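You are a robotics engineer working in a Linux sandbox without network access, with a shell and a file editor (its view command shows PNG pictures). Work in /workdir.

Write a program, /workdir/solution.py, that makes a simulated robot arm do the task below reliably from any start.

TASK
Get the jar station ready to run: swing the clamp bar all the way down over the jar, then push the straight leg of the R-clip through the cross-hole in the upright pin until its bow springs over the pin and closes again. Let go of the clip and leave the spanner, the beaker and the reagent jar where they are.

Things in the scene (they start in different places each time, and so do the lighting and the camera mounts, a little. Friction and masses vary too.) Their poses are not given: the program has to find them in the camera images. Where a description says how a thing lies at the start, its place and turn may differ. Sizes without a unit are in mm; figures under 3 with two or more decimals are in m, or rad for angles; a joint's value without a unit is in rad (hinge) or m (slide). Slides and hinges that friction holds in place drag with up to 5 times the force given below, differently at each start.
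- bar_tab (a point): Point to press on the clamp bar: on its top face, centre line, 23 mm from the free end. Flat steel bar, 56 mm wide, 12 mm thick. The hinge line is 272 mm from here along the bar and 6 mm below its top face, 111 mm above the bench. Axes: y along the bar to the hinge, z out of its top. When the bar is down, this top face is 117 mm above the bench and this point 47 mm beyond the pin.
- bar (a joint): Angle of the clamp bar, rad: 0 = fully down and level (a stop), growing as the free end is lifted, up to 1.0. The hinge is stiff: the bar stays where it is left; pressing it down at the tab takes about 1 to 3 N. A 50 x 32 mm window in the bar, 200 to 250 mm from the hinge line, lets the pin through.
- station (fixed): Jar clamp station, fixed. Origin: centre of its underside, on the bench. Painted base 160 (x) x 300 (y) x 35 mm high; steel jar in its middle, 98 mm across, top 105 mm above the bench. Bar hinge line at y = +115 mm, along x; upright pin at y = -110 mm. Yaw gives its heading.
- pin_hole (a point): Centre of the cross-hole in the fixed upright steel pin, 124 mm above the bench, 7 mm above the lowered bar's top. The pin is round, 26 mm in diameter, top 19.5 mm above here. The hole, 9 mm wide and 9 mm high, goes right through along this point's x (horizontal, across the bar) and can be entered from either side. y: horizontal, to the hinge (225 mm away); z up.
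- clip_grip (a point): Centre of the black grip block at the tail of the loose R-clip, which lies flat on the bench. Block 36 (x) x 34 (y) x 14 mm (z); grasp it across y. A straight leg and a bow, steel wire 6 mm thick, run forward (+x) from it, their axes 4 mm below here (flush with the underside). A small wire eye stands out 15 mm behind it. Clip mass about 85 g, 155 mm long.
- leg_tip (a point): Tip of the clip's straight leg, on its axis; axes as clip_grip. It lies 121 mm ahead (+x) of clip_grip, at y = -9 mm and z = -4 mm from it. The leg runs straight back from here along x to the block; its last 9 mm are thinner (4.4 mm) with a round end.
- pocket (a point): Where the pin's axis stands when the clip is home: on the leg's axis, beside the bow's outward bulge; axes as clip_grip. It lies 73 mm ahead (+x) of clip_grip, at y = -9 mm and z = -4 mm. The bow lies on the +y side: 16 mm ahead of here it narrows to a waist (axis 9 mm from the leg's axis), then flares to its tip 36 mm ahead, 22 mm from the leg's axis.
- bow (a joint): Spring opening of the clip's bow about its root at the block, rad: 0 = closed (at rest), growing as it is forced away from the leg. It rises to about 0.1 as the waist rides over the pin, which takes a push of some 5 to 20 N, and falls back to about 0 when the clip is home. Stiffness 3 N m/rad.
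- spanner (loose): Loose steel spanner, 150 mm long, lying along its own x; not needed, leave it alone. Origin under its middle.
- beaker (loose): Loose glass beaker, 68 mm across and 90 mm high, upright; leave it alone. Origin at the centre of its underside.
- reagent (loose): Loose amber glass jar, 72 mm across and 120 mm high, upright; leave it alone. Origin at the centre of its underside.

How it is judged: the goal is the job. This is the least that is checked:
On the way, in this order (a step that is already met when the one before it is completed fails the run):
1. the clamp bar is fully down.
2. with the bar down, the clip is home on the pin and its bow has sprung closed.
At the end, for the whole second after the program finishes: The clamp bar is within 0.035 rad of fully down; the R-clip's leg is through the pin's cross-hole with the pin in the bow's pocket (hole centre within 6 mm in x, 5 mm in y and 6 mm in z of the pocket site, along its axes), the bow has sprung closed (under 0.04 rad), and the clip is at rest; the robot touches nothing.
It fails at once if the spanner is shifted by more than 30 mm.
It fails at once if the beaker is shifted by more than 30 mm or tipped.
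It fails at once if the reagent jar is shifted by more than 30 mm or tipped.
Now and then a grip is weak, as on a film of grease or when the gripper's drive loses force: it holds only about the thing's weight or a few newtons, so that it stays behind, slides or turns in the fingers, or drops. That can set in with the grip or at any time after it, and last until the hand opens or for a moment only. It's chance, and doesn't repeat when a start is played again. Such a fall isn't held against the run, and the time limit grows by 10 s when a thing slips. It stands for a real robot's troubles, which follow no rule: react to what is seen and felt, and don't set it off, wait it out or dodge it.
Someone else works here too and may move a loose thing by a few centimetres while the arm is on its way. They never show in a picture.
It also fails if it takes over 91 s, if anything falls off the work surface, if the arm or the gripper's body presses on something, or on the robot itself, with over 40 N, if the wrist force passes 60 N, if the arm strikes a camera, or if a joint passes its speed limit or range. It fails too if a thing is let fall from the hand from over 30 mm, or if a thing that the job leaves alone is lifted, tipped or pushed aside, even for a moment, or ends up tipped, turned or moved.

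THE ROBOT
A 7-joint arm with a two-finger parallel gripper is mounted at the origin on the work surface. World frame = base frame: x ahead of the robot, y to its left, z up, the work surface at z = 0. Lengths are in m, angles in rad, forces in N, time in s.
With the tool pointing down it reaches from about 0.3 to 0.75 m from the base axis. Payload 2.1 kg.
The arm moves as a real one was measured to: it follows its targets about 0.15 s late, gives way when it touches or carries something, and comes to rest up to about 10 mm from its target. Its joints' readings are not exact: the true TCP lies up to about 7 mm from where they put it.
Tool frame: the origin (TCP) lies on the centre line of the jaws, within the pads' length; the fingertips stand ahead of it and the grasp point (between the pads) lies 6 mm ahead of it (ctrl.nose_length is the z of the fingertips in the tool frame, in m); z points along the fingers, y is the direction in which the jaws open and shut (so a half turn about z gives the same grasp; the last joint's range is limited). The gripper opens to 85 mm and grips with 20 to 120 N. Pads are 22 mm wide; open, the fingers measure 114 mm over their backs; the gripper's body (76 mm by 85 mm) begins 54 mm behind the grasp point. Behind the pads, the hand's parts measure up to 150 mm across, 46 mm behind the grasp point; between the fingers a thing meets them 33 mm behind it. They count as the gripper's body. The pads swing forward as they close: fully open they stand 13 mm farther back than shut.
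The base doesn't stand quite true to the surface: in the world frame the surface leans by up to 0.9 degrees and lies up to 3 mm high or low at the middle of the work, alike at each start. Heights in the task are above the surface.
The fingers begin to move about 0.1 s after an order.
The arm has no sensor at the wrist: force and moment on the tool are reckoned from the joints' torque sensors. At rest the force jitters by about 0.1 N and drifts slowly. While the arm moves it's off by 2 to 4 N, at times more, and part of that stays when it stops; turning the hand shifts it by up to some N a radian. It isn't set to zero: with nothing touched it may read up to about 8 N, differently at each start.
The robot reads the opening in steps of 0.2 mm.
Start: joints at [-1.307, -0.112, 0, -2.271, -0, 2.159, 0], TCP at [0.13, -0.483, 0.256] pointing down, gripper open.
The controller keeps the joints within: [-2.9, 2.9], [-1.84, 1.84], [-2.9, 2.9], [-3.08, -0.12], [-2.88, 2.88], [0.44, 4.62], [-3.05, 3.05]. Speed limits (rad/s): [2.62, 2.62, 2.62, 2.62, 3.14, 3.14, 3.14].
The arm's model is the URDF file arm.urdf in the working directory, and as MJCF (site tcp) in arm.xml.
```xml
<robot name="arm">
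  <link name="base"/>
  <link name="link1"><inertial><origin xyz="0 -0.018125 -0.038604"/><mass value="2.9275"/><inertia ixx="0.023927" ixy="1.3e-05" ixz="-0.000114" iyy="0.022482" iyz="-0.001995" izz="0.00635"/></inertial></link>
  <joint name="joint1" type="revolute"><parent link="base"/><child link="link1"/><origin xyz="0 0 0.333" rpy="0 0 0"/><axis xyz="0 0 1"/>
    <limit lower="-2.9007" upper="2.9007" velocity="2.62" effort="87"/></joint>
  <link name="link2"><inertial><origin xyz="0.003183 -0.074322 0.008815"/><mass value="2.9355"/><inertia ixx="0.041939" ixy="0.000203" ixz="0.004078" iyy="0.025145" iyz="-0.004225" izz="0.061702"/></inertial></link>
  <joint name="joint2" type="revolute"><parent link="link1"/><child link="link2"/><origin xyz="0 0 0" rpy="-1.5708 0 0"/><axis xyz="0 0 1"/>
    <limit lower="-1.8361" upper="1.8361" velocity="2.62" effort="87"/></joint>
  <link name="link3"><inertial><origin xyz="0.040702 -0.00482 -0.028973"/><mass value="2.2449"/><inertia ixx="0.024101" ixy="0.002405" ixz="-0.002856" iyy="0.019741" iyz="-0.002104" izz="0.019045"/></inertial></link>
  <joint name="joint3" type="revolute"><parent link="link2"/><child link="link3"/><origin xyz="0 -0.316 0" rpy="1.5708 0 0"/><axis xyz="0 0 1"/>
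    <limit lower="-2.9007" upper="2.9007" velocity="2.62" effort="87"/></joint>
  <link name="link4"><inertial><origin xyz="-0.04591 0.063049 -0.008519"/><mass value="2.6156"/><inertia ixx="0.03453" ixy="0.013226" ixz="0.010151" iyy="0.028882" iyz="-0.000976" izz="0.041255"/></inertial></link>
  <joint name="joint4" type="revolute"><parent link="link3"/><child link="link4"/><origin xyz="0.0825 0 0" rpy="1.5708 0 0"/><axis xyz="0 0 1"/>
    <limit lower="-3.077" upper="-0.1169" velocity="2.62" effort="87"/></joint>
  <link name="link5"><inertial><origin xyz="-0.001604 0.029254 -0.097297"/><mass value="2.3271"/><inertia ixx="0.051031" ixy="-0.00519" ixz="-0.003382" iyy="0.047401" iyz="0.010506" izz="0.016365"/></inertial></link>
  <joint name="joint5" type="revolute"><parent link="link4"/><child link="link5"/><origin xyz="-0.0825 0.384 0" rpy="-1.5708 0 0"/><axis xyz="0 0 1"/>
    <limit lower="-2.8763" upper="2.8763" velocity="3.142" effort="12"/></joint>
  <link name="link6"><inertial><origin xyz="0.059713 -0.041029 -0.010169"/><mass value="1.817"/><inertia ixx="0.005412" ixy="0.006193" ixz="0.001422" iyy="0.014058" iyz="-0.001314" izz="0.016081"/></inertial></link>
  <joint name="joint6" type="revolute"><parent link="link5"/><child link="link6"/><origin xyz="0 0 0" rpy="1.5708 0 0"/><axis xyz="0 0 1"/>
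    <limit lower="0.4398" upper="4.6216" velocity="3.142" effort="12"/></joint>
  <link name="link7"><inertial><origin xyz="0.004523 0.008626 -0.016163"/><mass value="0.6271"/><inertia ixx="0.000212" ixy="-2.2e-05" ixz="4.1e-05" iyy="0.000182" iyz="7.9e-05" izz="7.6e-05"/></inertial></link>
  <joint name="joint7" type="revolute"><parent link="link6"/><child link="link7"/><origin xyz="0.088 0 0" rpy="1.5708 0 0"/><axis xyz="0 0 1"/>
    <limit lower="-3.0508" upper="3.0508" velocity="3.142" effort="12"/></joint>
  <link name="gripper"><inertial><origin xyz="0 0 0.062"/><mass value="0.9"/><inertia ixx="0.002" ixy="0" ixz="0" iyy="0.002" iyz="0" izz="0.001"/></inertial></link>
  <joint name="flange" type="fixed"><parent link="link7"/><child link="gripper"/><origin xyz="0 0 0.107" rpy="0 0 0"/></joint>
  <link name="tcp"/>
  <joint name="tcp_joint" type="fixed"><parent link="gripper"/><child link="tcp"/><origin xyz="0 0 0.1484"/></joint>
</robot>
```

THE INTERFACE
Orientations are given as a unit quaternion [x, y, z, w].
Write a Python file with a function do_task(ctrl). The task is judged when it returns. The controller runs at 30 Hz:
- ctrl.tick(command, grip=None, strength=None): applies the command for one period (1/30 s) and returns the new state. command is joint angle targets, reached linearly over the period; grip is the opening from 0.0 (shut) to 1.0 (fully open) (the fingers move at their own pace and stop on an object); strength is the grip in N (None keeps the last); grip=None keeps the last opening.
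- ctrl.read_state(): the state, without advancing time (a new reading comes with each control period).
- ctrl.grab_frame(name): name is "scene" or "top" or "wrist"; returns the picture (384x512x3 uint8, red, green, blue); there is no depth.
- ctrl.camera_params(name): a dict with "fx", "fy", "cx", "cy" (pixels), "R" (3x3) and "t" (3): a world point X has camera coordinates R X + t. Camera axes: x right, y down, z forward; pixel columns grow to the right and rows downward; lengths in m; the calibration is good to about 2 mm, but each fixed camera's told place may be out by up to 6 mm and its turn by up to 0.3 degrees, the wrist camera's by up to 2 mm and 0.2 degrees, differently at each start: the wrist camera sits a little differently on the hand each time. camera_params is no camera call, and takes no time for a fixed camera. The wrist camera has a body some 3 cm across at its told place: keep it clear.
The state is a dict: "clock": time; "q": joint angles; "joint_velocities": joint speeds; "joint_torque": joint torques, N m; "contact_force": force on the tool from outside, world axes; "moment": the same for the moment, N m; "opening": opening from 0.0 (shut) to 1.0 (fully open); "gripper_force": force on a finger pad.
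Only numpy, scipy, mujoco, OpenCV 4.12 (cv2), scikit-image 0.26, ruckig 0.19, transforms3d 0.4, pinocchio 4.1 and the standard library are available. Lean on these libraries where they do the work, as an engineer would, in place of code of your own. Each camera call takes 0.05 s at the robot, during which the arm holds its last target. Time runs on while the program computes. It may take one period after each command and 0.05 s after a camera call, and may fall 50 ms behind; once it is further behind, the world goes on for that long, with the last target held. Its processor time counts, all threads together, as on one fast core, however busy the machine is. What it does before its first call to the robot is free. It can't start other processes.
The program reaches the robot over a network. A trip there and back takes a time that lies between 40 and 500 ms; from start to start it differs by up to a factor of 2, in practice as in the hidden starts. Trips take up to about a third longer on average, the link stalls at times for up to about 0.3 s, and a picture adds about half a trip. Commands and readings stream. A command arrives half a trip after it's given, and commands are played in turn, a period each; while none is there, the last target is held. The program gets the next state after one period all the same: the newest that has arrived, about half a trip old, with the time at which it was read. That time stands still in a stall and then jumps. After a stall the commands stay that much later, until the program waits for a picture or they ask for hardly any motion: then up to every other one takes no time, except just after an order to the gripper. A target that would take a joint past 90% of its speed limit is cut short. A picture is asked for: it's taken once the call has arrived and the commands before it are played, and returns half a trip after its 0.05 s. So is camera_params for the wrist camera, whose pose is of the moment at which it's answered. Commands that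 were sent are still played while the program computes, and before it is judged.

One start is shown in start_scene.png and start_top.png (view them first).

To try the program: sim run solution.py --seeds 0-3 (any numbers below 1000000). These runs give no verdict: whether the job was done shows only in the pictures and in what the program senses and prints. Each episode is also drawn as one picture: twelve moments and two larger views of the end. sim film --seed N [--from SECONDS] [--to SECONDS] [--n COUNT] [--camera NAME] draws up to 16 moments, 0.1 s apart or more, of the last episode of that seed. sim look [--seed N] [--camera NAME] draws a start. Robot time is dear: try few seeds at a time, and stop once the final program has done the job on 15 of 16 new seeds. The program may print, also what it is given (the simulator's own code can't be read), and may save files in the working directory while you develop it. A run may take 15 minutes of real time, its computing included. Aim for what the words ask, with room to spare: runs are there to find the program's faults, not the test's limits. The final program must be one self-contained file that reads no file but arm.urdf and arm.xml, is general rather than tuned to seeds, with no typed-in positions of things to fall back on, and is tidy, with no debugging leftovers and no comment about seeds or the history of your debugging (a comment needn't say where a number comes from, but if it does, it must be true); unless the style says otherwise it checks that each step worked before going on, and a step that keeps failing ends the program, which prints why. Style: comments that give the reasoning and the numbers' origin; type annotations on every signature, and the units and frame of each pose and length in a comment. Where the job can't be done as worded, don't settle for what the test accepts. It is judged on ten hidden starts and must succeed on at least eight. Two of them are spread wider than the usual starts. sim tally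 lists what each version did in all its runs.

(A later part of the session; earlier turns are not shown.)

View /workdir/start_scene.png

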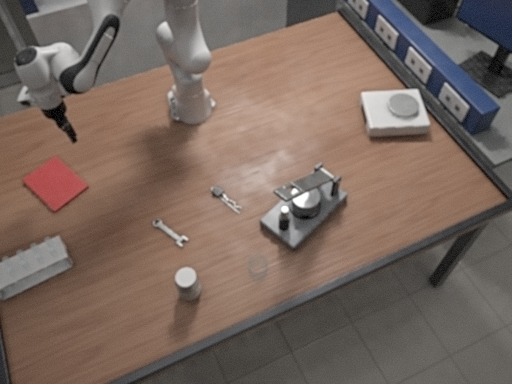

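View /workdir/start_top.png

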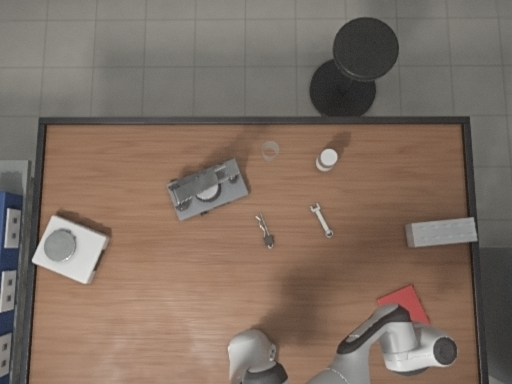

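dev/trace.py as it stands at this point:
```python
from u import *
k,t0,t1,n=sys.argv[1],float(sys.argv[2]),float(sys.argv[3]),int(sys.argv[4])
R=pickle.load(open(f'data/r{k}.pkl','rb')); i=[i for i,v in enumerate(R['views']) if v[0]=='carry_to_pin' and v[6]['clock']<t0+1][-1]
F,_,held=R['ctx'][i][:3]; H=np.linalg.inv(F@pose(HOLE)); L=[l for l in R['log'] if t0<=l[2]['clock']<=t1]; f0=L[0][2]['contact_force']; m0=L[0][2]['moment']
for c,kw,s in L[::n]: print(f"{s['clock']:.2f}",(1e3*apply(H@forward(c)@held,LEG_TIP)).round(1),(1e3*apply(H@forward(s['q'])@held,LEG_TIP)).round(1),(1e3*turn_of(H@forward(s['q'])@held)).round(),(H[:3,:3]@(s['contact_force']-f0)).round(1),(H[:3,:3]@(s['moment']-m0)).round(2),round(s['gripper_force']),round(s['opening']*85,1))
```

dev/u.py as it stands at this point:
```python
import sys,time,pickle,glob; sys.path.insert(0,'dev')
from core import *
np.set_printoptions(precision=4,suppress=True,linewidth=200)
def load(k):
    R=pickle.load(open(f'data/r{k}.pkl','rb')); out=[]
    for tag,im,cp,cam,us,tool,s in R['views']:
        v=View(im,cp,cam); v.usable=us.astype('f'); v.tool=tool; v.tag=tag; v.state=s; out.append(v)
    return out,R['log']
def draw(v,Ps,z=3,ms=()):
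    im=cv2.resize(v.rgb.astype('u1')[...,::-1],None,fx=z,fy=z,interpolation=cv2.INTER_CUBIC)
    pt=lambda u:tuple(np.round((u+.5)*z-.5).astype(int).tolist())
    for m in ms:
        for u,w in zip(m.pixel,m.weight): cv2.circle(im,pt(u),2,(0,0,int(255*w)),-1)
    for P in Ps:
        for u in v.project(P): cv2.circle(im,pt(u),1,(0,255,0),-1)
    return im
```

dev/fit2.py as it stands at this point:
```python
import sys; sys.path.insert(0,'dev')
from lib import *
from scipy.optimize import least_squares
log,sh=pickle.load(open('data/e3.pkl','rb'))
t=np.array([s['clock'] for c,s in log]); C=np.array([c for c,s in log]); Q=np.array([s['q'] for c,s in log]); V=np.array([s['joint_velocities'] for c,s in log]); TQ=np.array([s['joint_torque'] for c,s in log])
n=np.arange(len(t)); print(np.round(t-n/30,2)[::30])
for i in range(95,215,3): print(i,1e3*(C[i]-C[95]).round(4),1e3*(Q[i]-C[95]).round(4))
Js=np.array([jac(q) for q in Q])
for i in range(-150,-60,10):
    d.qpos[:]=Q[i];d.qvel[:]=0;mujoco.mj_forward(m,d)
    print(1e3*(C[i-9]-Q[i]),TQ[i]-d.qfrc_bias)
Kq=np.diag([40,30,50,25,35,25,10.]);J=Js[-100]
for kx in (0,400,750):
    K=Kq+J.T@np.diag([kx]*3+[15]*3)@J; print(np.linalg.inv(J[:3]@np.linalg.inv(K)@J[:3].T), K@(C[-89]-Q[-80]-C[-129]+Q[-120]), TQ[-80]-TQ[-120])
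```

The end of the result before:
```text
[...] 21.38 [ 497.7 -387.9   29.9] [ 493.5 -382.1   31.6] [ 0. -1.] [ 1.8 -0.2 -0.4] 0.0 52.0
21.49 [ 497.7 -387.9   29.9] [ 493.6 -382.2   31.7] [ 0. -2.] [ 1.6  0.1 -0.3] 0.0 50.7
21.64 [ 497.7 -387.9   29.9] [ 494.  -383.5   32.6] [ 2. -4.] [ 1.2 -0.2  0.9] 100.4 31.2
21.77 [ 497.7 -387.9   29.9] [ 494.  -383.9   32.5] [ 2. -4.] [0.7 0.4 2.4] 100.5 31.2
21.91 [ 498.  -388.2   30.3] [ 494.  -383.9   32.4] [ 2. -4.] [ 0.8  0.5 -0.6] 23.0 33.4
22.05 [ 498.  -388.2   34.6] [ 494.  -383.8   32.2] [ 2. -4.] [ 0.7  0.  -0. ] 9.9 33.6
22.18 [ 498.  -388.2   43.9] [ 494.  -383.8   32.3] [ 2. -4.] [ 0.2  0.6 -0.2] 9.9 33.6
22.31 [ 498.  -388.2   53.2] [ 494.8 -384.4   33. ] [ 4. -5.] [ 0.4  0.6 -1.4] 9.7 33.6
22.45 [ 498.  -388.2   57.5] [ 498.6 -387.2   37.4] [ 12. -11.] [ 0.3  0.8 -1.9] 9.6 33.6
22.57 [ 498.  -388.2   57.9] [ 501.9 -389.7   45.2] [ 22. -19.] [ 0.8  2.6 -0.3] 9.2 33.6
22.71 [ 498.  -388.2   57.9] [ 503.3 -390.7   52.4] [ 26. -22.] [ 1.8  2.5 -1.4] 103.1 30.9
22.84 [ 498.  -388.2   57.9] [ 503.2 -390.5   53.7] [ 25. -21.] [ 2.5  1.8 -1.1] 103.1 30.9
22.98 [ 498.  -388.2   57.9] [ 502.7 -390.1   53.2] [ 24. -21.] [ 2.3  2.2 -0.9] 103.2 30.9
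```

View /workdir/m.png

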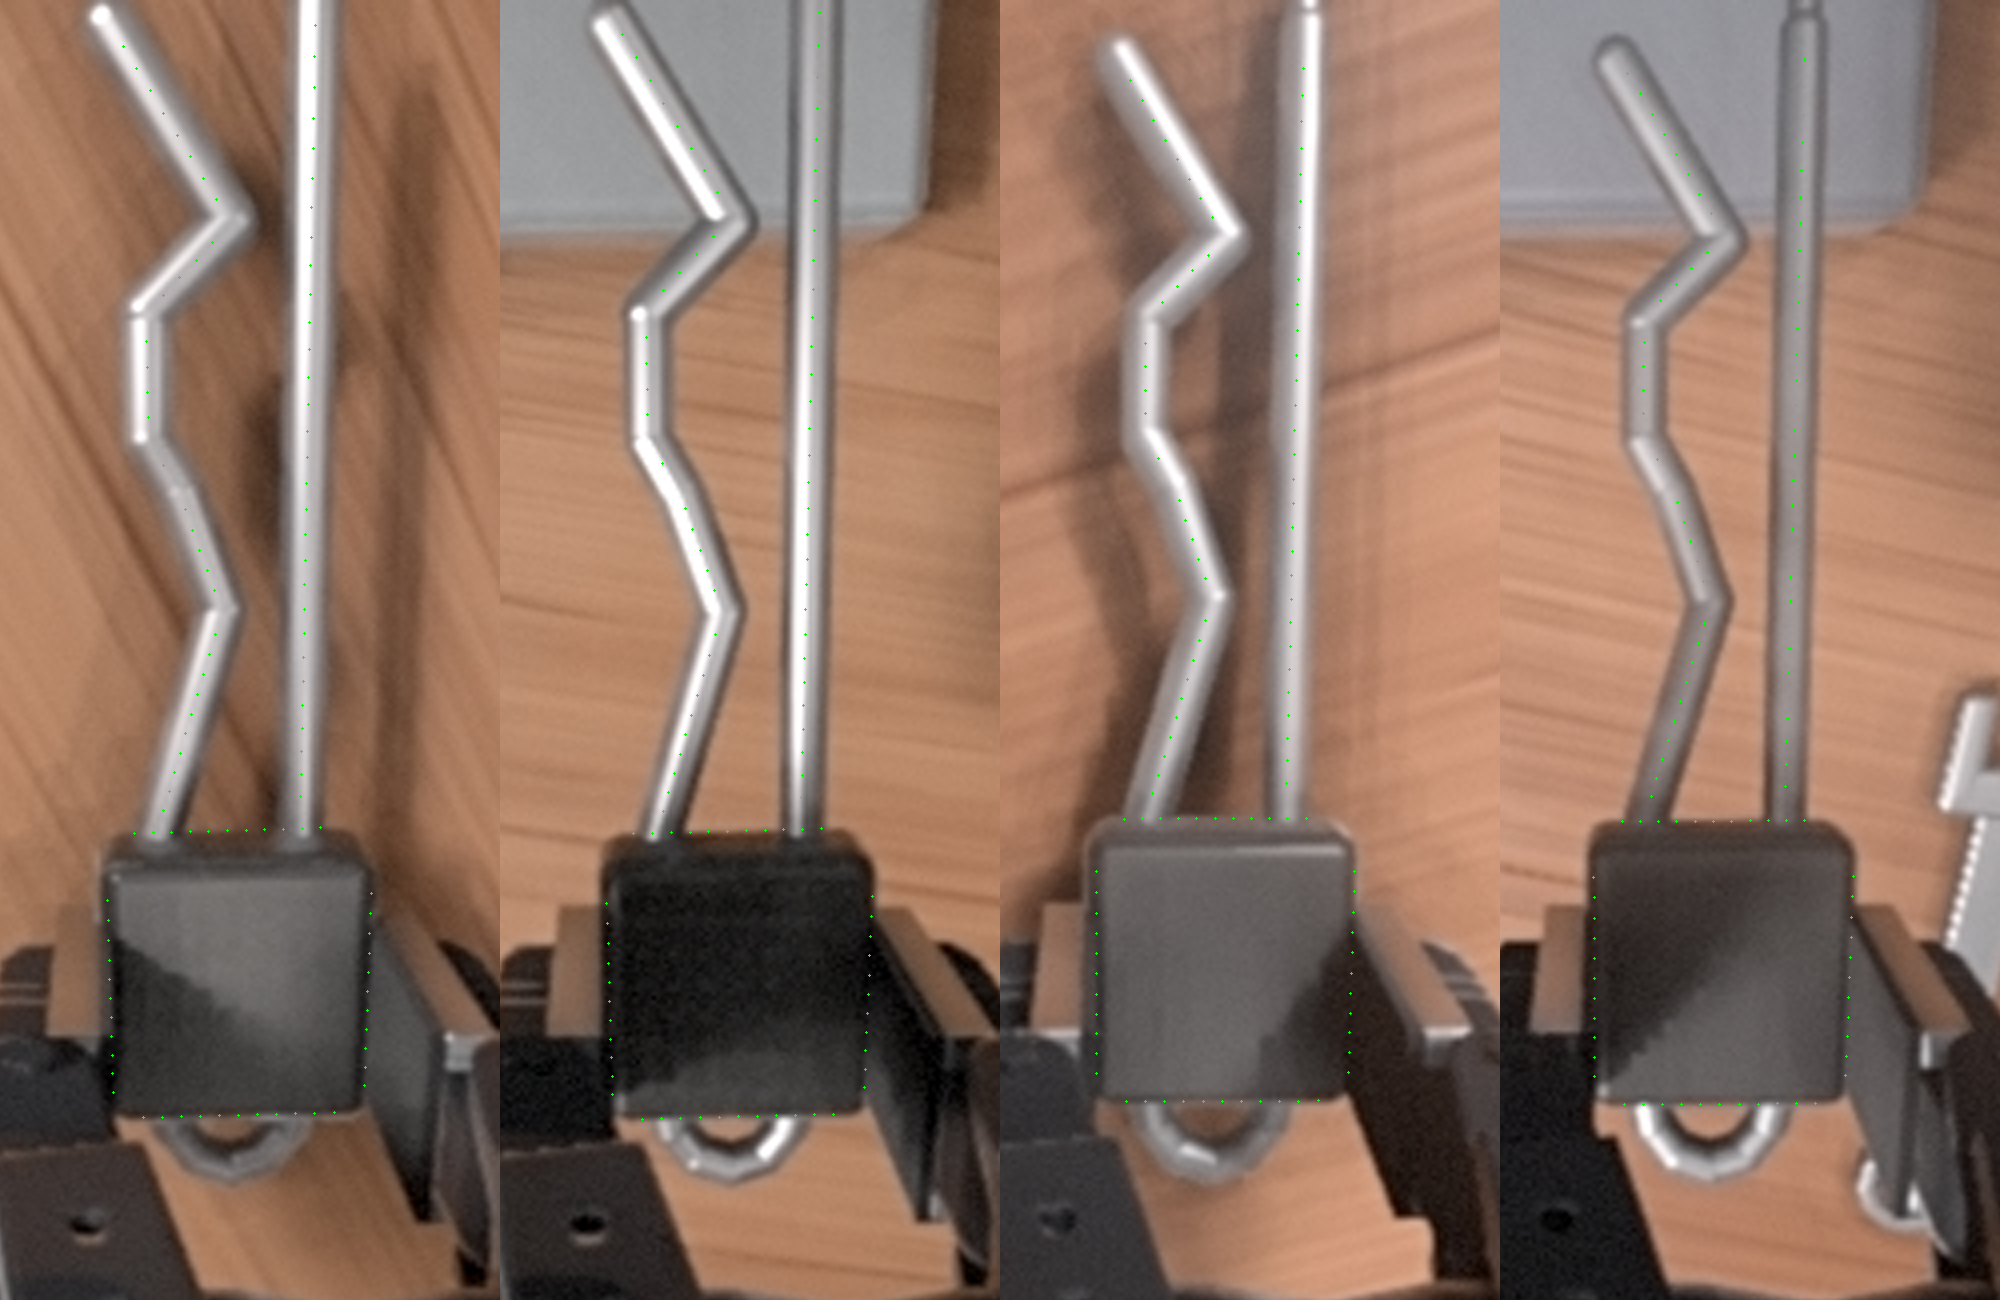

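```bash
cd /workdir; python dev/trace.py old0b 33.6 41.3 5 | cut -c1-90; cat > dev/t9.py <<'E'
from u import *
import core
from scipy.optimize import least_squares
KS=sys.argv[1:]
def model(p,a):
    bw,be,wx,w0,w1,pr,bx,by,bz=p[:9]*MM
    F=FIXED_EDGES.copy(); n=len(F)-32
    ax=np.abs(F[:n,1,1]-F[:n,0,1])>1e-4; G=F[:n]; G[ax,:,0]-=np.sign(G[ax,:,0])*bx; G[~ax,:,1]-=np.sign(G[~ax,:,1])*by; G[:,:,2]+=bz
    F[n:,:,:2]=HOLE[:2]+(F[n:,:,:2]-HOLE[:2])*(1-pr/.0126)
    B=BAR_EDGES.copy(); ax=np.abs(B[:,1,1]-B[:,0,1])>1e-4; out=np.abs(B[:,0,0])>.025
    B[ax&out,:,0]-=np.sign(B[ax&out,:,0])*bw; B[ax&~out,:,0]+=np.sign(B[ax&~out,:,0])*wx
    y=B[:,0,1].copy(); B[~ax&(y<-.28),:,1]+=be; B[~ax&(y>-.21),:,1]+=w0; B[~ax&(y>-.28)&(y<-.24),:,1]-=w1
    return np.concatenate([F,apply(bar_frame(a),B)])
G=[]
for k in KS:
    V,log=load(k); R=pickle.load(open(f'data/r{k}.pkl','rb'))
    st=Station(*R['ctx'][0][:2]) if 'ctx' in R else Station(pose((.585,.0883,0),(0,0,.028)),.5)
    st=refind_station(V[0],st); sv=[v for v in V if v.tag in('survey','survey_pin')]
    zt=min(forward(s['q'])[2,3] for c,kw,s in log if s['clock']<sv[0].state['clock'] and s['clock']>5)-.025+.007
    d=slide_station(sv[0],Station(st.frame,0.),station_edges(0),.012); s=fit_station(sv,d,[.005]*3+[.01]*3+[1e-4],(8,6,4,3,2))
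    G.append((k,sv,s.frame,zt,st))
x=np.zeros(9+6*len(G)); sig=np.r_[[1.]*8,.01,np.tile([9,9,9,20,20,50],len(G))]
fr=lambda x,i:G[i][2]@pose(HOLE)@pose(x[9+6*i:12+6*i]*MM,x[12+6*i:15+6*i]*MM)@pose(-HOLE)
for it in range(4):
    M=[[match_edges(v,apply(fr(x,i),model(x,0)),visible_edges(v,fr(x,i),0)[1],3) for v in g[1]] for i,g in enumerate(G)]
    def res(x):
        o=[x/sig]; m0=model(x,0)[:,0]
        for i in range(len(G)):
            w=apply(fr(x,i),m0); o+=[m.misses(w)*m.weight for m in M[i]]
        return np.concatenate(o)
    x=least_squares(res,x,loss='cauchy',f_scale=.7,max_nfev=8).x; print('bw be wx w0 w1 pr bx by',x[:9].round(2),np.median(np.abs(res(x))))
for i,g in enumerate(G): print(g[0],1e3*apply(g[2],HOLE),1e3*apply(fr(x,i),HOLE),turn_of(fr(x,i)),'touch',round(1e3*g[3],1),'hover',1e3*apply(g[4].frame,HOLE),turn_of(g[4].frame))
T=[draw(G[i][1][-1],[apply(fr(x,i),model(x,0))[:,0]],4,[M[i][-1]])[:780,600:] for i in range(len(G))][-4:]
while len(T)<4: T.append(T[0]*0)
cv2.imwrite('m.png',cv2.resize(np.vstack([np.hstack(T[:2]),np.hstack(T[2:])]),None,fx=.7,fy=.7,interpolation=cv2.INTER_AREA))
E
python dev/t9.py old0 old0b old1 old3
```

View /workdir/m.png

```text
33.61 [-23.6  -5.9   4. ] [-19.1  -0.1  -1.3] [-6.  4.  4.] [0. 0. 0.] [0. 0. 0.] 100 31.2
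33.77 [-28.3  -5.8   3.6] [-18.7  -0.   -0. ] [-5.  2.  4.] [ 0.5  0.8 -2.1] [0.19 0.07 0.
33.94 [-37.2  -5.8   2.7] [-19.   -0.1  -0.1] [-5.  2.  4.] [ 1.   0.2 -2.1] [ 0.06 -0.08 
34.10 [-46.5  -5.7   1.7] [-23.    0.2  -1.4] [-6.  6.  6.] [ 1.8  0.6 -1.2] [ 0.13 -0.36 
34.27 [-53.4  -5.6   1. ] [-32.7   0.   -3.5] [-11.  13.   9.] [ 2.3  0.5 -3.7] [ 0.14 -0.
34.43 [-55.1  -5.6   0.8] [-45.6   0.6  -7.8] [-9. 15.  6.] [ 1.9 -1.1 -4. ] [-0.15 -0.08 
34.61 [-55.   -5.6   0.8] [-53.7  -0.6  -8. ] [-9.  8. -0.] [ 1.3  0.8 -3.3] [0.18 0.01 0.
34.77 [-53.8  -5.6   0.8] [-56.5  -2.4  -7.1] [-15.   3.  -3.] [ 1.3  0.8 -2.8] [0.14 0.06
34.94 [-51.7  -5.6   0.8] [-56.6  -3.2  -6.5] [-17.   1.  -4.] [ 1.9  0.4 -3.2] [ 0.12 -0.
35.11 [-49.6  -5.6   0.8] [-56.6  -3.3  -6.5] [-17.   1.  -4.] [ 2.   0.7 -3.4] [ 0.16 -0.
35.27 [-47.4  -4.8   1.9] [-56.6  -3.3  -6.5] [-17.   1.  -4.] [ 1.4  0.7 -3.5] [0.15 0.04
35.44 [-45.3  -3.5   3.5] [-55.3  -3.6  -5.3] [-17.  -1.  -5.] [ 1.1  0.1 -4.2] [0.14 0.09
35.61 [-43.1  -2.2   5.2] [-53.5  -3.9  -3.6] [-16.  -4.  -6.] [ 0.5 -0.9 -4. ] [-0.06  0.
35.77 [-41.   -0.8   6.9] [-51.6  -3.8  -2. ] [-15.  -9.  -7.] [ 0.4 -0.6 -3.8] [-0.04  0.
35.94 [-38.8   0.5   8.4] [-49.7  -3.7  -0.3] [-13. -13.  -8.] [-0.7 -0.7 -3.1] [-0.07  0.
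36.11 [-36.6   1.9   9.4] [-47.6  -3.7   1.6] [-12. -18.  -8.] [ 0.6 -0.2 -2.4] [-0.03  0.
36.27 [-34.5   3.2   9.7] [-45.5  -3.4   3.6] [-13. -23.  -6.] [ 1.9  0.6 -3.4] [0.15 0.04
36.44 [-32.3   4.5   9.3] [-43.4  -1.9   5.6] [-14. -27.  -2.] [-0.   0.8 -4. ] [ 0.22  0.
36.61 [-30.1   5.2   8.3] [-41.4   0.3   7. ] [-13. -31.   4.] [ 0.2  0.9 -3.9] [ 0.21  0.
36.77 [-28.    5.1   7. ] [-39.3   2.6   7.6] [ -8. -34.   8.] [-0.3  0.7 -3.8] [ 0.16  0.
36.93 [-25.8   4.4   5.6] [-37.    3.4   6.9] [ -3. -36.   9.] [ 1.4  1.3 -3.6] [ 0.2   0.
37.11 [-23.6   3.6   4.6] [-34.4   3.5   5.7] [  2. -37.   8.] [ 1.   0.1 -3.4] [ 0.05  0.
37.27 [-21.5   2.8   3.9] [-31.7   3.5   4.6] [  6. -38.   6.] [ 0.8 -1.6 -3. ] [-0.28  0.
37.44 [-19.3   1.9   3.6] [-28.8   3.4   4.1] [ 10. -40.   5.] [ 1.6 -1.4 -3.2] [-0.26  0.
37.61 [-17.1   1.    3.3] [-25.8   3.4   4. ] [ 14. -43.   3.] [ 1.2 -1.8 -4. ] [-0.3   0.
37.77 [-14.9   0.1   3.1] [-23.1   3.2   4.1] [ 15. -44.   2.] [ 0.1 -1.7 -2.6] [-0.33  0.
37.94 [-12.7  -0.7   2.8] [-20.9   2.4   4. ] [ 13. -42.   2.] [ 0.4 -0.  -3.5] [-0.    0.
38.11 [-10.6  -1.3   2.6] [-18.7   1.6   3.9] [ 11. -39.   1.] [ 0.4 -0.2 -4.1] [-0.01  0.
38.27 [-8.4 -1.5  2.4] [-16.7   1.    3.6] [  8. -36.   1.] [ 2.2 -1.7 -4.5] [-0.25 -0.02 
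38.44 [-6.2 -1.6  2.3] [-14.4   0.6   3.4] [  6. -32.   1.] [ 2.4 -1.4 -3.9] [-0.22 -0.05 
38.60 [-4.1 -1.6  2.3] [-12.4   0.4   3.2] [  5. -30.   1.] [ 1.5 -0.4 -4.5] [-0.04  0.07 
38.77 [-1.9 -1.6  2.3] [-10.2   0.5   3.1] [  4. -29.   1.] [ 1.7 -0.3 -4.6] [0.02 0.04 0.
38.94 [ 0.3 -1.6  2.3] [-8.   0.5  3.1] [  4. -29.   1.] [ 2.7  0.7 -5.2] [ 0.19 -0.11  0.
39.11 [ 2.4 -1.6  2.3] [-5.9  0.4  3.1] [  4. -28.   1.] [ 0.9  2.5 -3.7] [ 0.43  0.17 -0.
39.27 [ 4.6 -1.6  2.3] [-3.5  0.5  3.7] [  4. -29.   1.] [ 1.   1.1 -3.8] [ 0.22  0.14 -0.
39.44 [ 6.8 -1.6  2.3] [-1.4  0.5  3.6] [  4. -29.   1.] [ 1.3  0.8 -3.4] [0.16 0.09 0.03]
39.61 [ 8.9 -1.6  2.3] [0.8 0.5 3.7] [  4. -29.   1.] [ 1.3  2.2 -2.9] [ 0.36  0.1  -0.  ]
39.77 [11.1 -1.6  2.3] [2.9 0.5 3.7] [  4. -29.   1.] [ 0.8  1.5 -2.3] [ 0.24  0.16 -0.01]
39.94 [13.3 -1.6  2.3] [5.  0.6 3.7] [  4. -29.   1.] [ 1.4  2.  -3.2] [ 0.34  0.07 -0.  ]
40.10 [15.4 -1.6  2.3] [7.  0.6 3.7] [  4. -29.   1.] [ 0.7  1.5 -4.2] [ 0.3   0.16 -0.02]
40.27 [17.6 -1.6  2.3] [9.3 0.6 3.7] [  5. -29.   1.] [ 1.   0.7 -3.6] [ 0.17  0.14 -0.  ]
40.44 [19.8 -1.6  2.3] [11.4  0.7  3.7] [  5. -29.   1.] [ 0.4  1.9 -2.9] [ 0.36  0.22 -0.
40.61 [20.6 -1.6  2.3] [13.6  0.7  3.7] [  5. -29.   2.] [ 1.6  2.5 -3.4] [0.47 0.02 0.  ]
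40.77 [20.6 -1.6  2.3] [15.6  0.7  3.7] [  5. -29.   2.] [ 0.8  2.3 -2.9] [ 0.41  0.18 -0.
40.94 [20.6 -1.6  2.3] [16.5  1.1  3.5] [  7. -28.   2.] [-0.5  2.8 -2. ] [ 0.44  0.36 -0.
bw be wx w0 w1 pr bx by [ 0.12 -0.58  0.28  0.45  0.69  0.12  0.    0.41 -0.  ] 0.5694810260845788
bw be wx w0 w1 pr bx by [ 0.11 -0.37  0.27  0.99  0.67  0.25 -0.05  1.07 -0.  ] 0.5247755744354939
bw be wx w0 w1 pr bx by [ 0.08 -0.43  0.28  1.32  0.7   0.33 -0.11  1.12 -0.  ] 0.5232580733763587
bw be wx w0 w1 pr bx by [ 0.02 -0.48  0.34  1.57  0.68  0.43 -0.18  1.31 -0.  ] 0.5100381976751277
old0 [657.9888 172.5147 124.9103] [658.1595 172.295  123.4905] [-0.0288 -0.0116  0.1572] touch 127.6 hover [657.5508 168.8813 124.9283] [-0.0023 -0.0152  0.1485]
old0b [658.1643 172.2192 124.0655] [658.206  172.5837 123.5982] [-0.0307 -0.0102  0.1572] touch 127.7 hover [657.7296 168.5807 124.8084] [-0.0014 -0.0158  0.1496]
old1 [662.756   43.2712 123.9752] [662.8338  43.5918 123.7609] [-0.0355  0.0018  0.2082] touch 129.0 hover [663.1473  41.6149 126.4127] [-0.0101 -0.0099  0.2065]
old3 [592.5312 -25.11   126.2313] [592.84   -26.1007 123.9073] [-0.0242 -0.0043 -0.0037] touch 128.3 hover [594.2249 -27.0446 125.0588] [ 0.009  -0.0192 -0.0051]
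```

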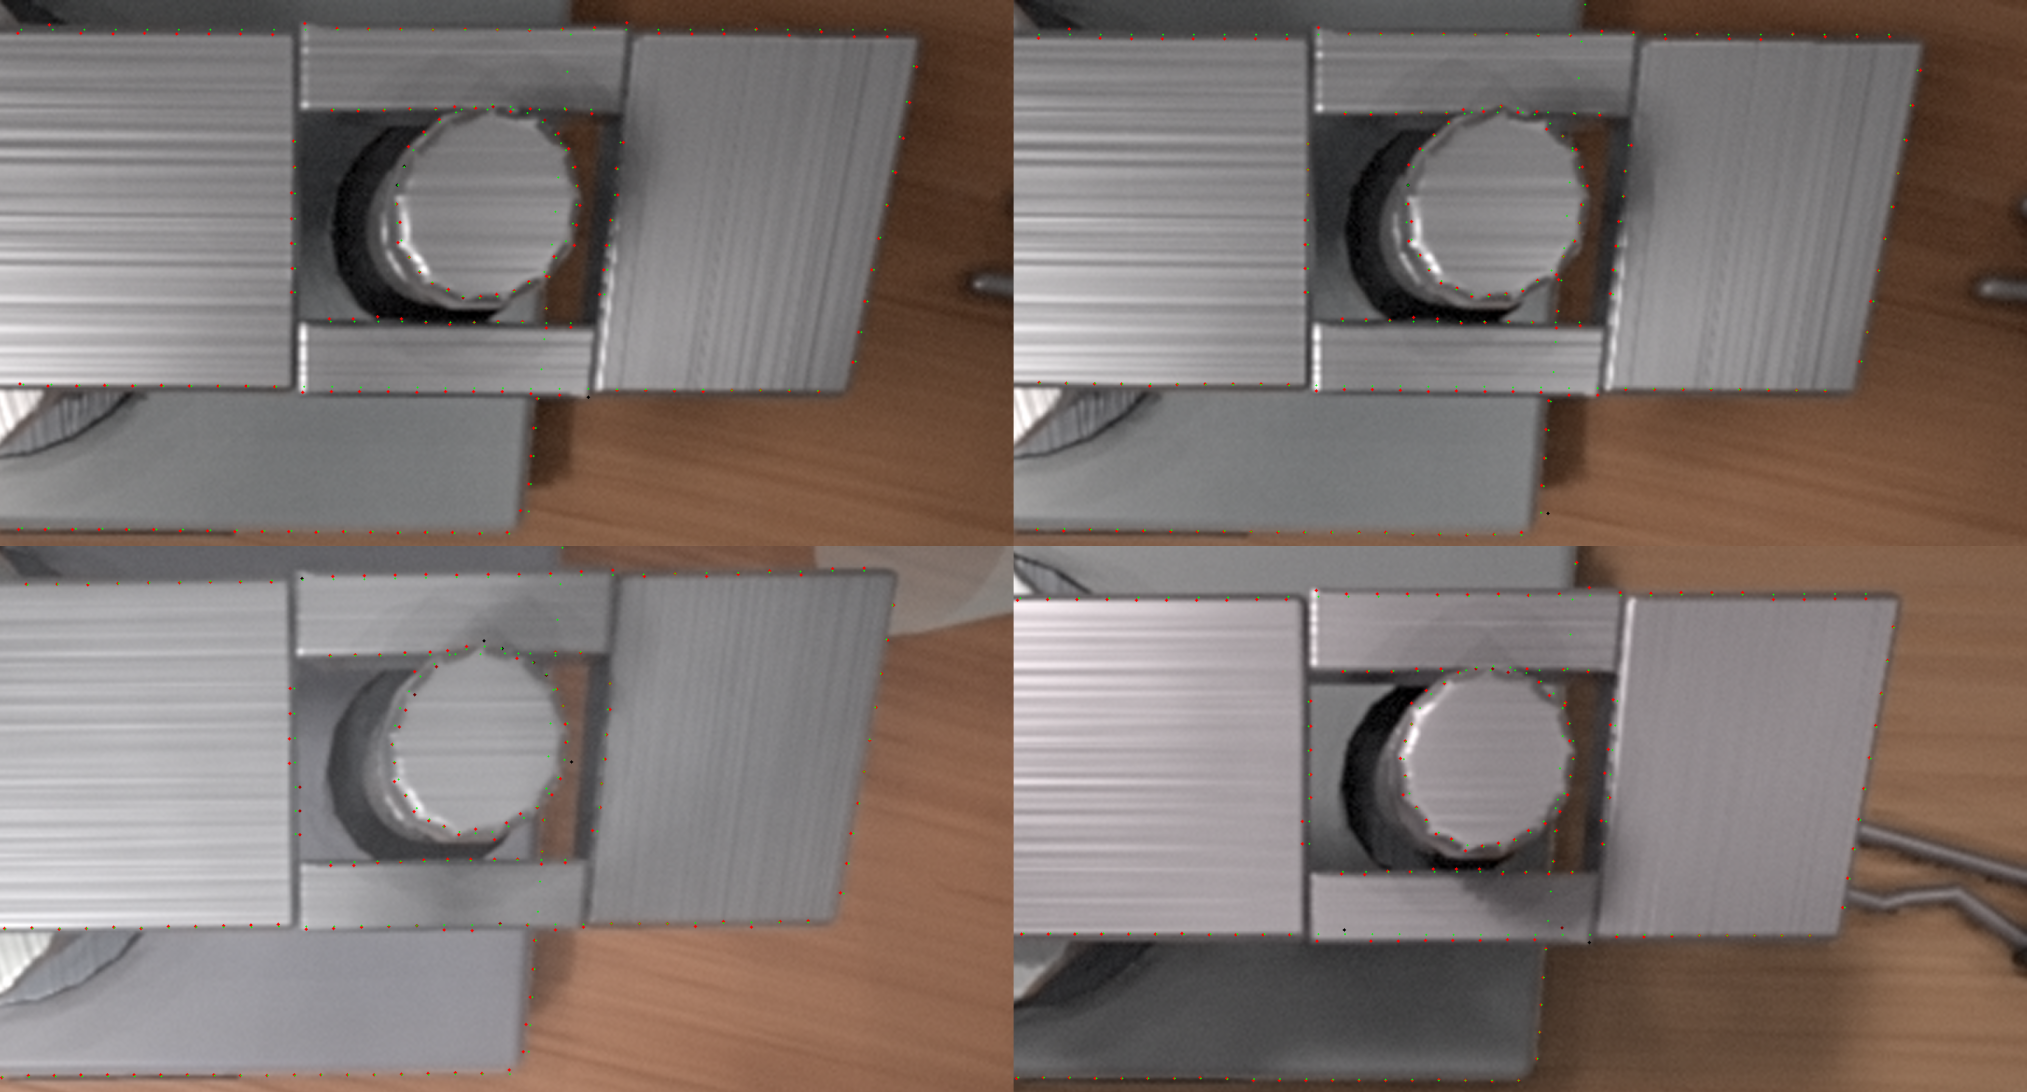

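```bash
cd /workdir; python - <<'E'
s=open('dev/t9.py').read()
s=s.replace("    B[ax&out,:,0]-=np.sign(B[ax&out,:,0])*bw;","    yy=-B[:,0,1]; ins=np.where(yy<.2,bw,np.where(yy<.25,bz,p[9]*MM))[:,None]; B[ax&out,:,0]-=np.sign(B[ax&out,:,0])*ins[ax&out];").replace("; G[:,:,2]+=bz","")
s=s.replace("9+6*","10+6*").replace("12+6*","13+6*").replace("15+6*","16+6*").replace("[1.]*8,.01","[1.]*10").replace("x[:9]","x[:10]").replace("bx by'","bx by rail tab'")
s=s.replace("G.append((k,sv,s.frame,zt,st))","F=st.frame.copy(); F[:3,:3]=pose(rotvec=(-.003,-.015,0))[:3,:3]@pose(rotvec=(0,0,heading_of(s.frame)))[:3,:3]; F[:3,3]+=np.r_[apply(s.frame,HOLE)[:2],zt]-apply(F,HOLE); G.append((k,sv,F,zt,st))").replace("[9,9,9,20,20,50]","[9,9,ZS,TS,TS,50]").replace("KS=sys.argv[1:]","KS=sys.argv[3:]; ZS,TS=map(float,sys.argv[1:3])").replace("o=[x/sig]","o=[.7*np.sign(x)*np.sqrt(np.expm1(np.minimum((x/sig)**2,30)))]").replace("range(4):","range(6):").replace("; print('bw","\n    if it==5: print('bw")
open('dev/t9.py','w').write(s)
E
python dev/t9.py 9 20 old0 old0b old1 old3;python dev/t9.py .1 1 old0 old0b old1 old3
cat > dev/armsim.py <<'E'
import numpy as np, mujoco
KQ=np.array([40,30,50,25,35,25,10.]); KX=np.array([750]*3+[15]*3)
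class Sim:
    nose_length=.025
    def __init__(s,q,f=(1,1.2,.9,.7,1,.9,.4),delay=7.,dq=1.,dx=1.,ff=1.,lift=2.3,tau=0.):
        s.m=mujoco.MjModel.from_xml_path('/workdir/arm.xml'); m=s.m; m.opt.gravity[:]=0; m.opt.timestep=1/300; m.dof_frictionloss[:]=f; m.opt.noslip_iterations=10
        m.dof_solimp[:,:2]=.999; m.dof_solref[:,0]=.007
        s.d=mujoco.MjData(m); s.d.qpos[:]=q; s.c=[np.array(q)]*20; s.delay=delay; s.DQ=np.array([4,6,5,5,3,2,1.])*dq; s.DX=np.array([37]*3+[2]*3)*dx; s.ff=ff; s.lift=lift; s.t=0; s.r=np.array(q,float); s.tau=tau; s.J=np.zeros((6,7)); mujoco.mj_forward(m,s.d); s.b=m.body('gripper').id
    def read_state(s): return dict(clock=s.t,q=s.d.qpos.copy(),joint_velocities=s.d.qvel.copy(),contact_force=np.zeros(3),opening=.4,gripper_force=0)
    def camera_params(s,n): return dict(R=np.eye(3),t=np.zeros(3))
    def tick(s,q,**k):
        s.c=s.c[1:]+[np.array(q)]; d=s.d; J=s.J
        for i in range(10):
            u=18+(i+1)/10-s.delay; a=int(u); r=s.c[a]+(u-a)*(s.c[a+1]-s.c[a]); r=s.r+(r-s.r)/(1+s.tau*300); v=(r-s.r)*300*s.ff; s.r=r
            mujoco.mj_jacBody(s.m,d,J[:3],J[3:],s.b); e=r-d.qpos; ev=v-d.qvel
            d.qfrc_applied[:]=KQ*e+s.DQ*ev+J.T@(KX*(J@e)+s.DX*(J@ev))-J[2]*s.lift
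            mujoco.mj_step(s.m,d)
        s.t+=1/30; return s.read_state()
E
cat > dev/fit4.py <<'E'
from u import *
from armsim import Sim
from scipy.optimize import least_squares
def seg(k,t0,t1):
    log=load(k)[1] if k!='e3' else [(c,0,s) for c,s in pickle.load(open('data/e3.pkl','rb'))[0]]
    return [l for l in log if t0<l[2]['clock']<t1]
S=[seg('e3',3,11),seg('old3',33.5,39.1),seg('old0b',33.4,38.5)]
def run(p,L,j):
    s=Sim(L[0][2]['q'],np.abs(p[:7]),p[12+j],p[7],p[8],p[9],p[15+j],abs(p[10])); s.c=[L[0][0]]*20; s.r=L[0][0].copy()
    return np.array([s.tick(c)['q']-x['q'] for c,_,x in L]).ravel()*1e3
p=np.r_[1,1.2,.9,.7,1,.9,.4,1,1,.5,.03,0,5.5,5.5,5.5,2.3,3,3]
for it in range(1):
    r=least_squares(lambda p:np.concatenate([run(p,L,j) for j,L in enumerate(S)]),p,diff_step=None,x_scale=np.r_[[.3]*10,.03,1,1,1,1,1,1,1],jac=lambda p:np.stack([(np.concatenate([run(p+np.eye(18)[i]*h,L,j)-run(p-np.eye(18)[i]*h,L,j) for j,L in enumerate(S)]))/(2*h) for i,h in enumerate([.04]*10+[.005,1]+[.1]*6)],1),loss='soft_l1',f_scale=2,max_nfev=14); p=r.x
    print(p.round(2),[run(p,L,j).reshape(-1,7).std(0).round(1) for j,L in enumerate(S)])
E
time python dev/fit4.py
```

```text
bw be wx w0 w1 pr bx by rail tab [ 0.54 -0.82  0.42  1.66  0.77  0.51 -1.29 -0.6  -0.24  0.38] 0.5213463735367311
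old0 [657.9888 172.5147 127.6107] [657.6563 172.1931 124.5939] [-0.0057 -0.0299  0.1546] touch 127.6 hover [657.5508 168.8813 124.9283] [-0.0023 -0.0152  0.1485]
old0b [658.1643 172.2192 127.6671] [657.6915 172.2323 124.3338] [-0.0076 -0.0283  0.1559] touch 127.7 hover [657.7296 168.5807 124.8084] [-0.0014 -0.0158  0.1496]
old1 [662.756   43.2712 128.9503] [662.3313  43.6708 124.6348] [-0.0182 -0.0156  0.2073] touch 129.0 hover [663.1473  41.6149 126.4127] [-0.0101 -0.0099  0.2065]
old3 [592.5312 -25.11   128.324 ] [592.4998 -25.731  125.0662] [-0.0074 -0.02   -0.007 ] touch 128.3 hover [594.2249 -27.0446 125.0588] [ 0.009  -0.0192 -0.0051]
bw be wx w0 w1 pr bx by rail tab [ 1.22  0.05  0.05  0.84  0.61  0.79  1.03 -1.07  0.3   0.93] 0.5793839586334701
old0 [657.9888 172.5147 127.6107] [657.5081 173.0227 127.6359] [-0.004  -0.0159  0.1537] touch 127.6 hover [657.5508 168.8813 124.9283] [-0.0023 -0.0152  0.1485]
old0b [658.1643 172.2192 127.6671] [657.4703 173.1005 127.6434] [-0.0043 -0.0152  0.1547] touch 127.7 hover [657.7296 168.5807 124.8084] [-0.0014 -0.0158  0.1496]
old1 [662.756   43.2712 128.9503] [661.6871  44.6799 128.8213] [-0.0067 -0.0131  0.2081] touch 129.0 hover [663.1473  41.6149 126.4127] [-0.0101 -0.0099  0.2065]
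old3 [592.5312 -25.11   128.324 ] [592.1922 -24.657  128.3074] [-0.0037 -0.0124 -0.0048] touch 128.3 hover [594.2249 -27.0446 125.0588] [ 0.009  -0.0192 -0.0051]
[  0.97   1.64   0.78   0.79   0.9    0.96   0.39   1.31   1.13   0.25   0.04 -16.53   4.81   4.97   7.     2.47   1.84   2.99] [array([0.6, 2.9, 0.6, 1.6, 0.9, 2.7, 1. ]), array([0.4, 0.9, 0.6, 0.3, 0.4, 0.4, 0.6]), array([1.4, 8.8, 1.5, 3. , 2.1, 3.7, 1.5])]

real	3m52.911s
user	3m45.311s
sys	0m1.075s
```

```bash
cd /workdir; cat > dev/servo.py <<'E'
from u import *
from armsim import Sim,KQ,KX
from multiprocessing import Pool
F0=np.array([.97,1.5,.8,.8,.9,.95,.39])
def Kof(q):
    J=jacobian(q); r=forward(q)[:3,2]*-.1484; J[:3]+=np.cross(J[3:].T,r).T; return np.diag(KQ)+J.T@(KX[:,None]*J)
def trial(a):
    seed,o=a; g=np.random.default_rng(seed)
    H=pose((g.uniform(.5,.7),g.uniform(-.05,.25),.128),(0,0,g.uniform(-.5,.5))); held=np.linalg.inv(pose((0,0,.019),(0,np.pi,0)))
    at=lambda x,z=0:H@pose((x,0,z))@pose(-LEG_TIP)@np.linalg.inv(held); pt=apply(held,LEG_TIP)
    qh=best_posture(at(.018),np.array([-1.3,0,0,-2.2,0,2.1,0])); X0=o.get('x0',-.056); q=inverse(at(X0,.046),qh)
    f=F0*g.uniform(.75,1.25,7); s=Sim(q+g.choice([-1,1],7)*.08,f,g.uniform(4,8),1.31,1.13,.25,g.uniform(1.5,4),.04); r=Robot(s)
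    r.travel(q); r.follow(r.line(at(X0),.12)); r.rest(); t0=s.t
    idle=np.linalg.svd(jacobian(r.target))[2][-1]; swing=-o.get('swing',.04)*np.sign(idle[6]*r.target[6]); 
    path=r.line(at(.04),o.get('v',.013)); q=r.target; trim=np.zeros(6); off=pose(pt); P=np.eye(3)-np.outer(H[:3,0],H[:3,0]); E=[]; ffv=np.zeros(7); qs=q; hist=deque([trim.copy()]*8,8)
    for i,aim in enumerate(path):
        tip=apply(np.linalg.inv(H)@r.tool@held,LEG_TIP)
        if -.016<tip[0]: E.append(tip[1:]*1e3)
        if tip[0]>-.008: break
        e=difference(r.past_aims[0]@off,r.tool@off)
        if i>=o.get('skip',21) and tip[0]<-.012:
            e=e-o.get('smith',0)*(trim-hist[0])
            trim[:3]+=PERIOD*o.get('gain',2)*P@np.clip(e[:3],-.005,.005); trim[3:]+=PERIOD*o.get('rg',1.2)*e[3:]
        hist.append(trim.copy())
        w=pose(rotvec=trim[3:])@aim@off; w[:3,3]=apply(aim,pt)+trim[:3]
        n=np.linalg.svd(jacobian(q))[2][-1]; n=n*np.sign(n@idle)
        q=inverse(w@np.linalg.inv(off),q+n*swing*PERIOD)
        if i==0:
            v=inverse(path[30],q+n*swing)-q; 
        if o.get('ff'): ffv=np.linalg.solve(Kof(q),o['ff']*F0*np.tanh(v/o.get('v0',.004))+jacobian(q)[2]*2.8)*min(1,(i+1)/o.get('ramp',12))
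        r.aim=aim; r.send(q+ffv)
    E=np.array(E); return np.r_[np.abs(E).max(0),1e3*np.abs(turn_of(np.linalg.inv(H)@r.tool@held))[1:],s.t-t0]
if __name__=='__main__':
  with Pool(4) as p:
    for o in eval(sys.argv[1]):
        R=np.array(p.map(trial,[(i,o) for i in range(48)])); print(o,'med',np.median(R,0).round(1),'p90',np.percentile(R,90,0).round(1)[:4],'max',R.max(0).round(1)[:4],flush=True)
E
export OMP_NUM_THREADS=1; time python dev/servo.py "[{},dict(swing=0),dict(rg=0),dict(rg=0,swing=0),dict(ff=1),dict(ff=1,swing=0),dict(ff=1,rg=0),dict(ff=1,rg=0,swing=0),dict(ff=1,rg=.5,swing=.08,gain=1.5),dict(ff=1,rg=.5,swing=.08,gain=3,smith=1),dict(ff=1,rg=0,swing=0,gain=1.2)]"
```

```text
{} med [1.  0.5 5.9 1.3 4.5] p90 [ 2.   1.1 12.4  6.4] max [ 2.5  2.5 15.5 18.9]
{'swing': 0} med [1.1 0.6 8.9 0.4 4.6] p90 [ 2.1  1.9 14.3  3.6] max [ 2.9  3.7 18.5 12.4]
{'rg': 0} med [ 0.4  0.2  8.6 11.3  4.6] p90 [ 0.8  0.4 17.5 21.7] max [ 1.7  2.2 19.7 23.2]
{'rg': 0, 'swing': 0} med [ 0.4  0.2 10.7 10.   4.6] p90 [ 1.1  0.8 19.5 16.6] max [ 3.3  3.8 22.6 21.8]
{'ff': 1} med [0.4 0.2 2.5 0.2 4.3] p90 [1.1 0.7 7.1 5.4] max [ 1.7  3.3 15.4 15.1]
{'ff': 1, 'swing': 0} med [0.4 0.2 1.9 0.1 4.3] p90 [1.2 0.5 7.5 1.7] max [ 2.7  4.8 16.8 12.1]
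{'ff': 1, 'rg': 0} med [0.1 0.1 3.8 2.8 4.3] p90 [0.6 0.3 8.1 5.6] max [ 1.3  3.  13.5  8.8]
{'ff': 1, 'rg': 0, 'swing': 0} med [0.1 0.1 4.2 2.4 4.3] p90 [0.4 0.2 8.2 6.3] max [ 2.2  4.2 16.1  9.1]
{'ff': 1, 'rg': 0.5, 'swing': 0.08, 'gain': 1.5} med [0.3 0.1 2.3 1.5 4.3] p90 [0.9 0.6 5.6 6.3] max [ 2.3  3.6 14.9 16.5]
{'ff': 1, 'rg': 0.5, 'swing': 0.08, 'gain': 3, 'smith': 1} med [0.3 0.1 2.5 1.6 4.3] p90 [0.8 0.5 5.5 6.6] max [ 2.1  3.2 13.9 16.1]
{'ff': 1, 'rg': 0, 'swing': 0, 'gain': 1.2} med [0.1 0.1 4.2 2.4 4.3] p90 [0.7 0.3 8.3 6.1] max [ 2.4  4.5 16.9  9.7]

real	1m33.187s
user	4m19.054s
sys	0m1.009s
```

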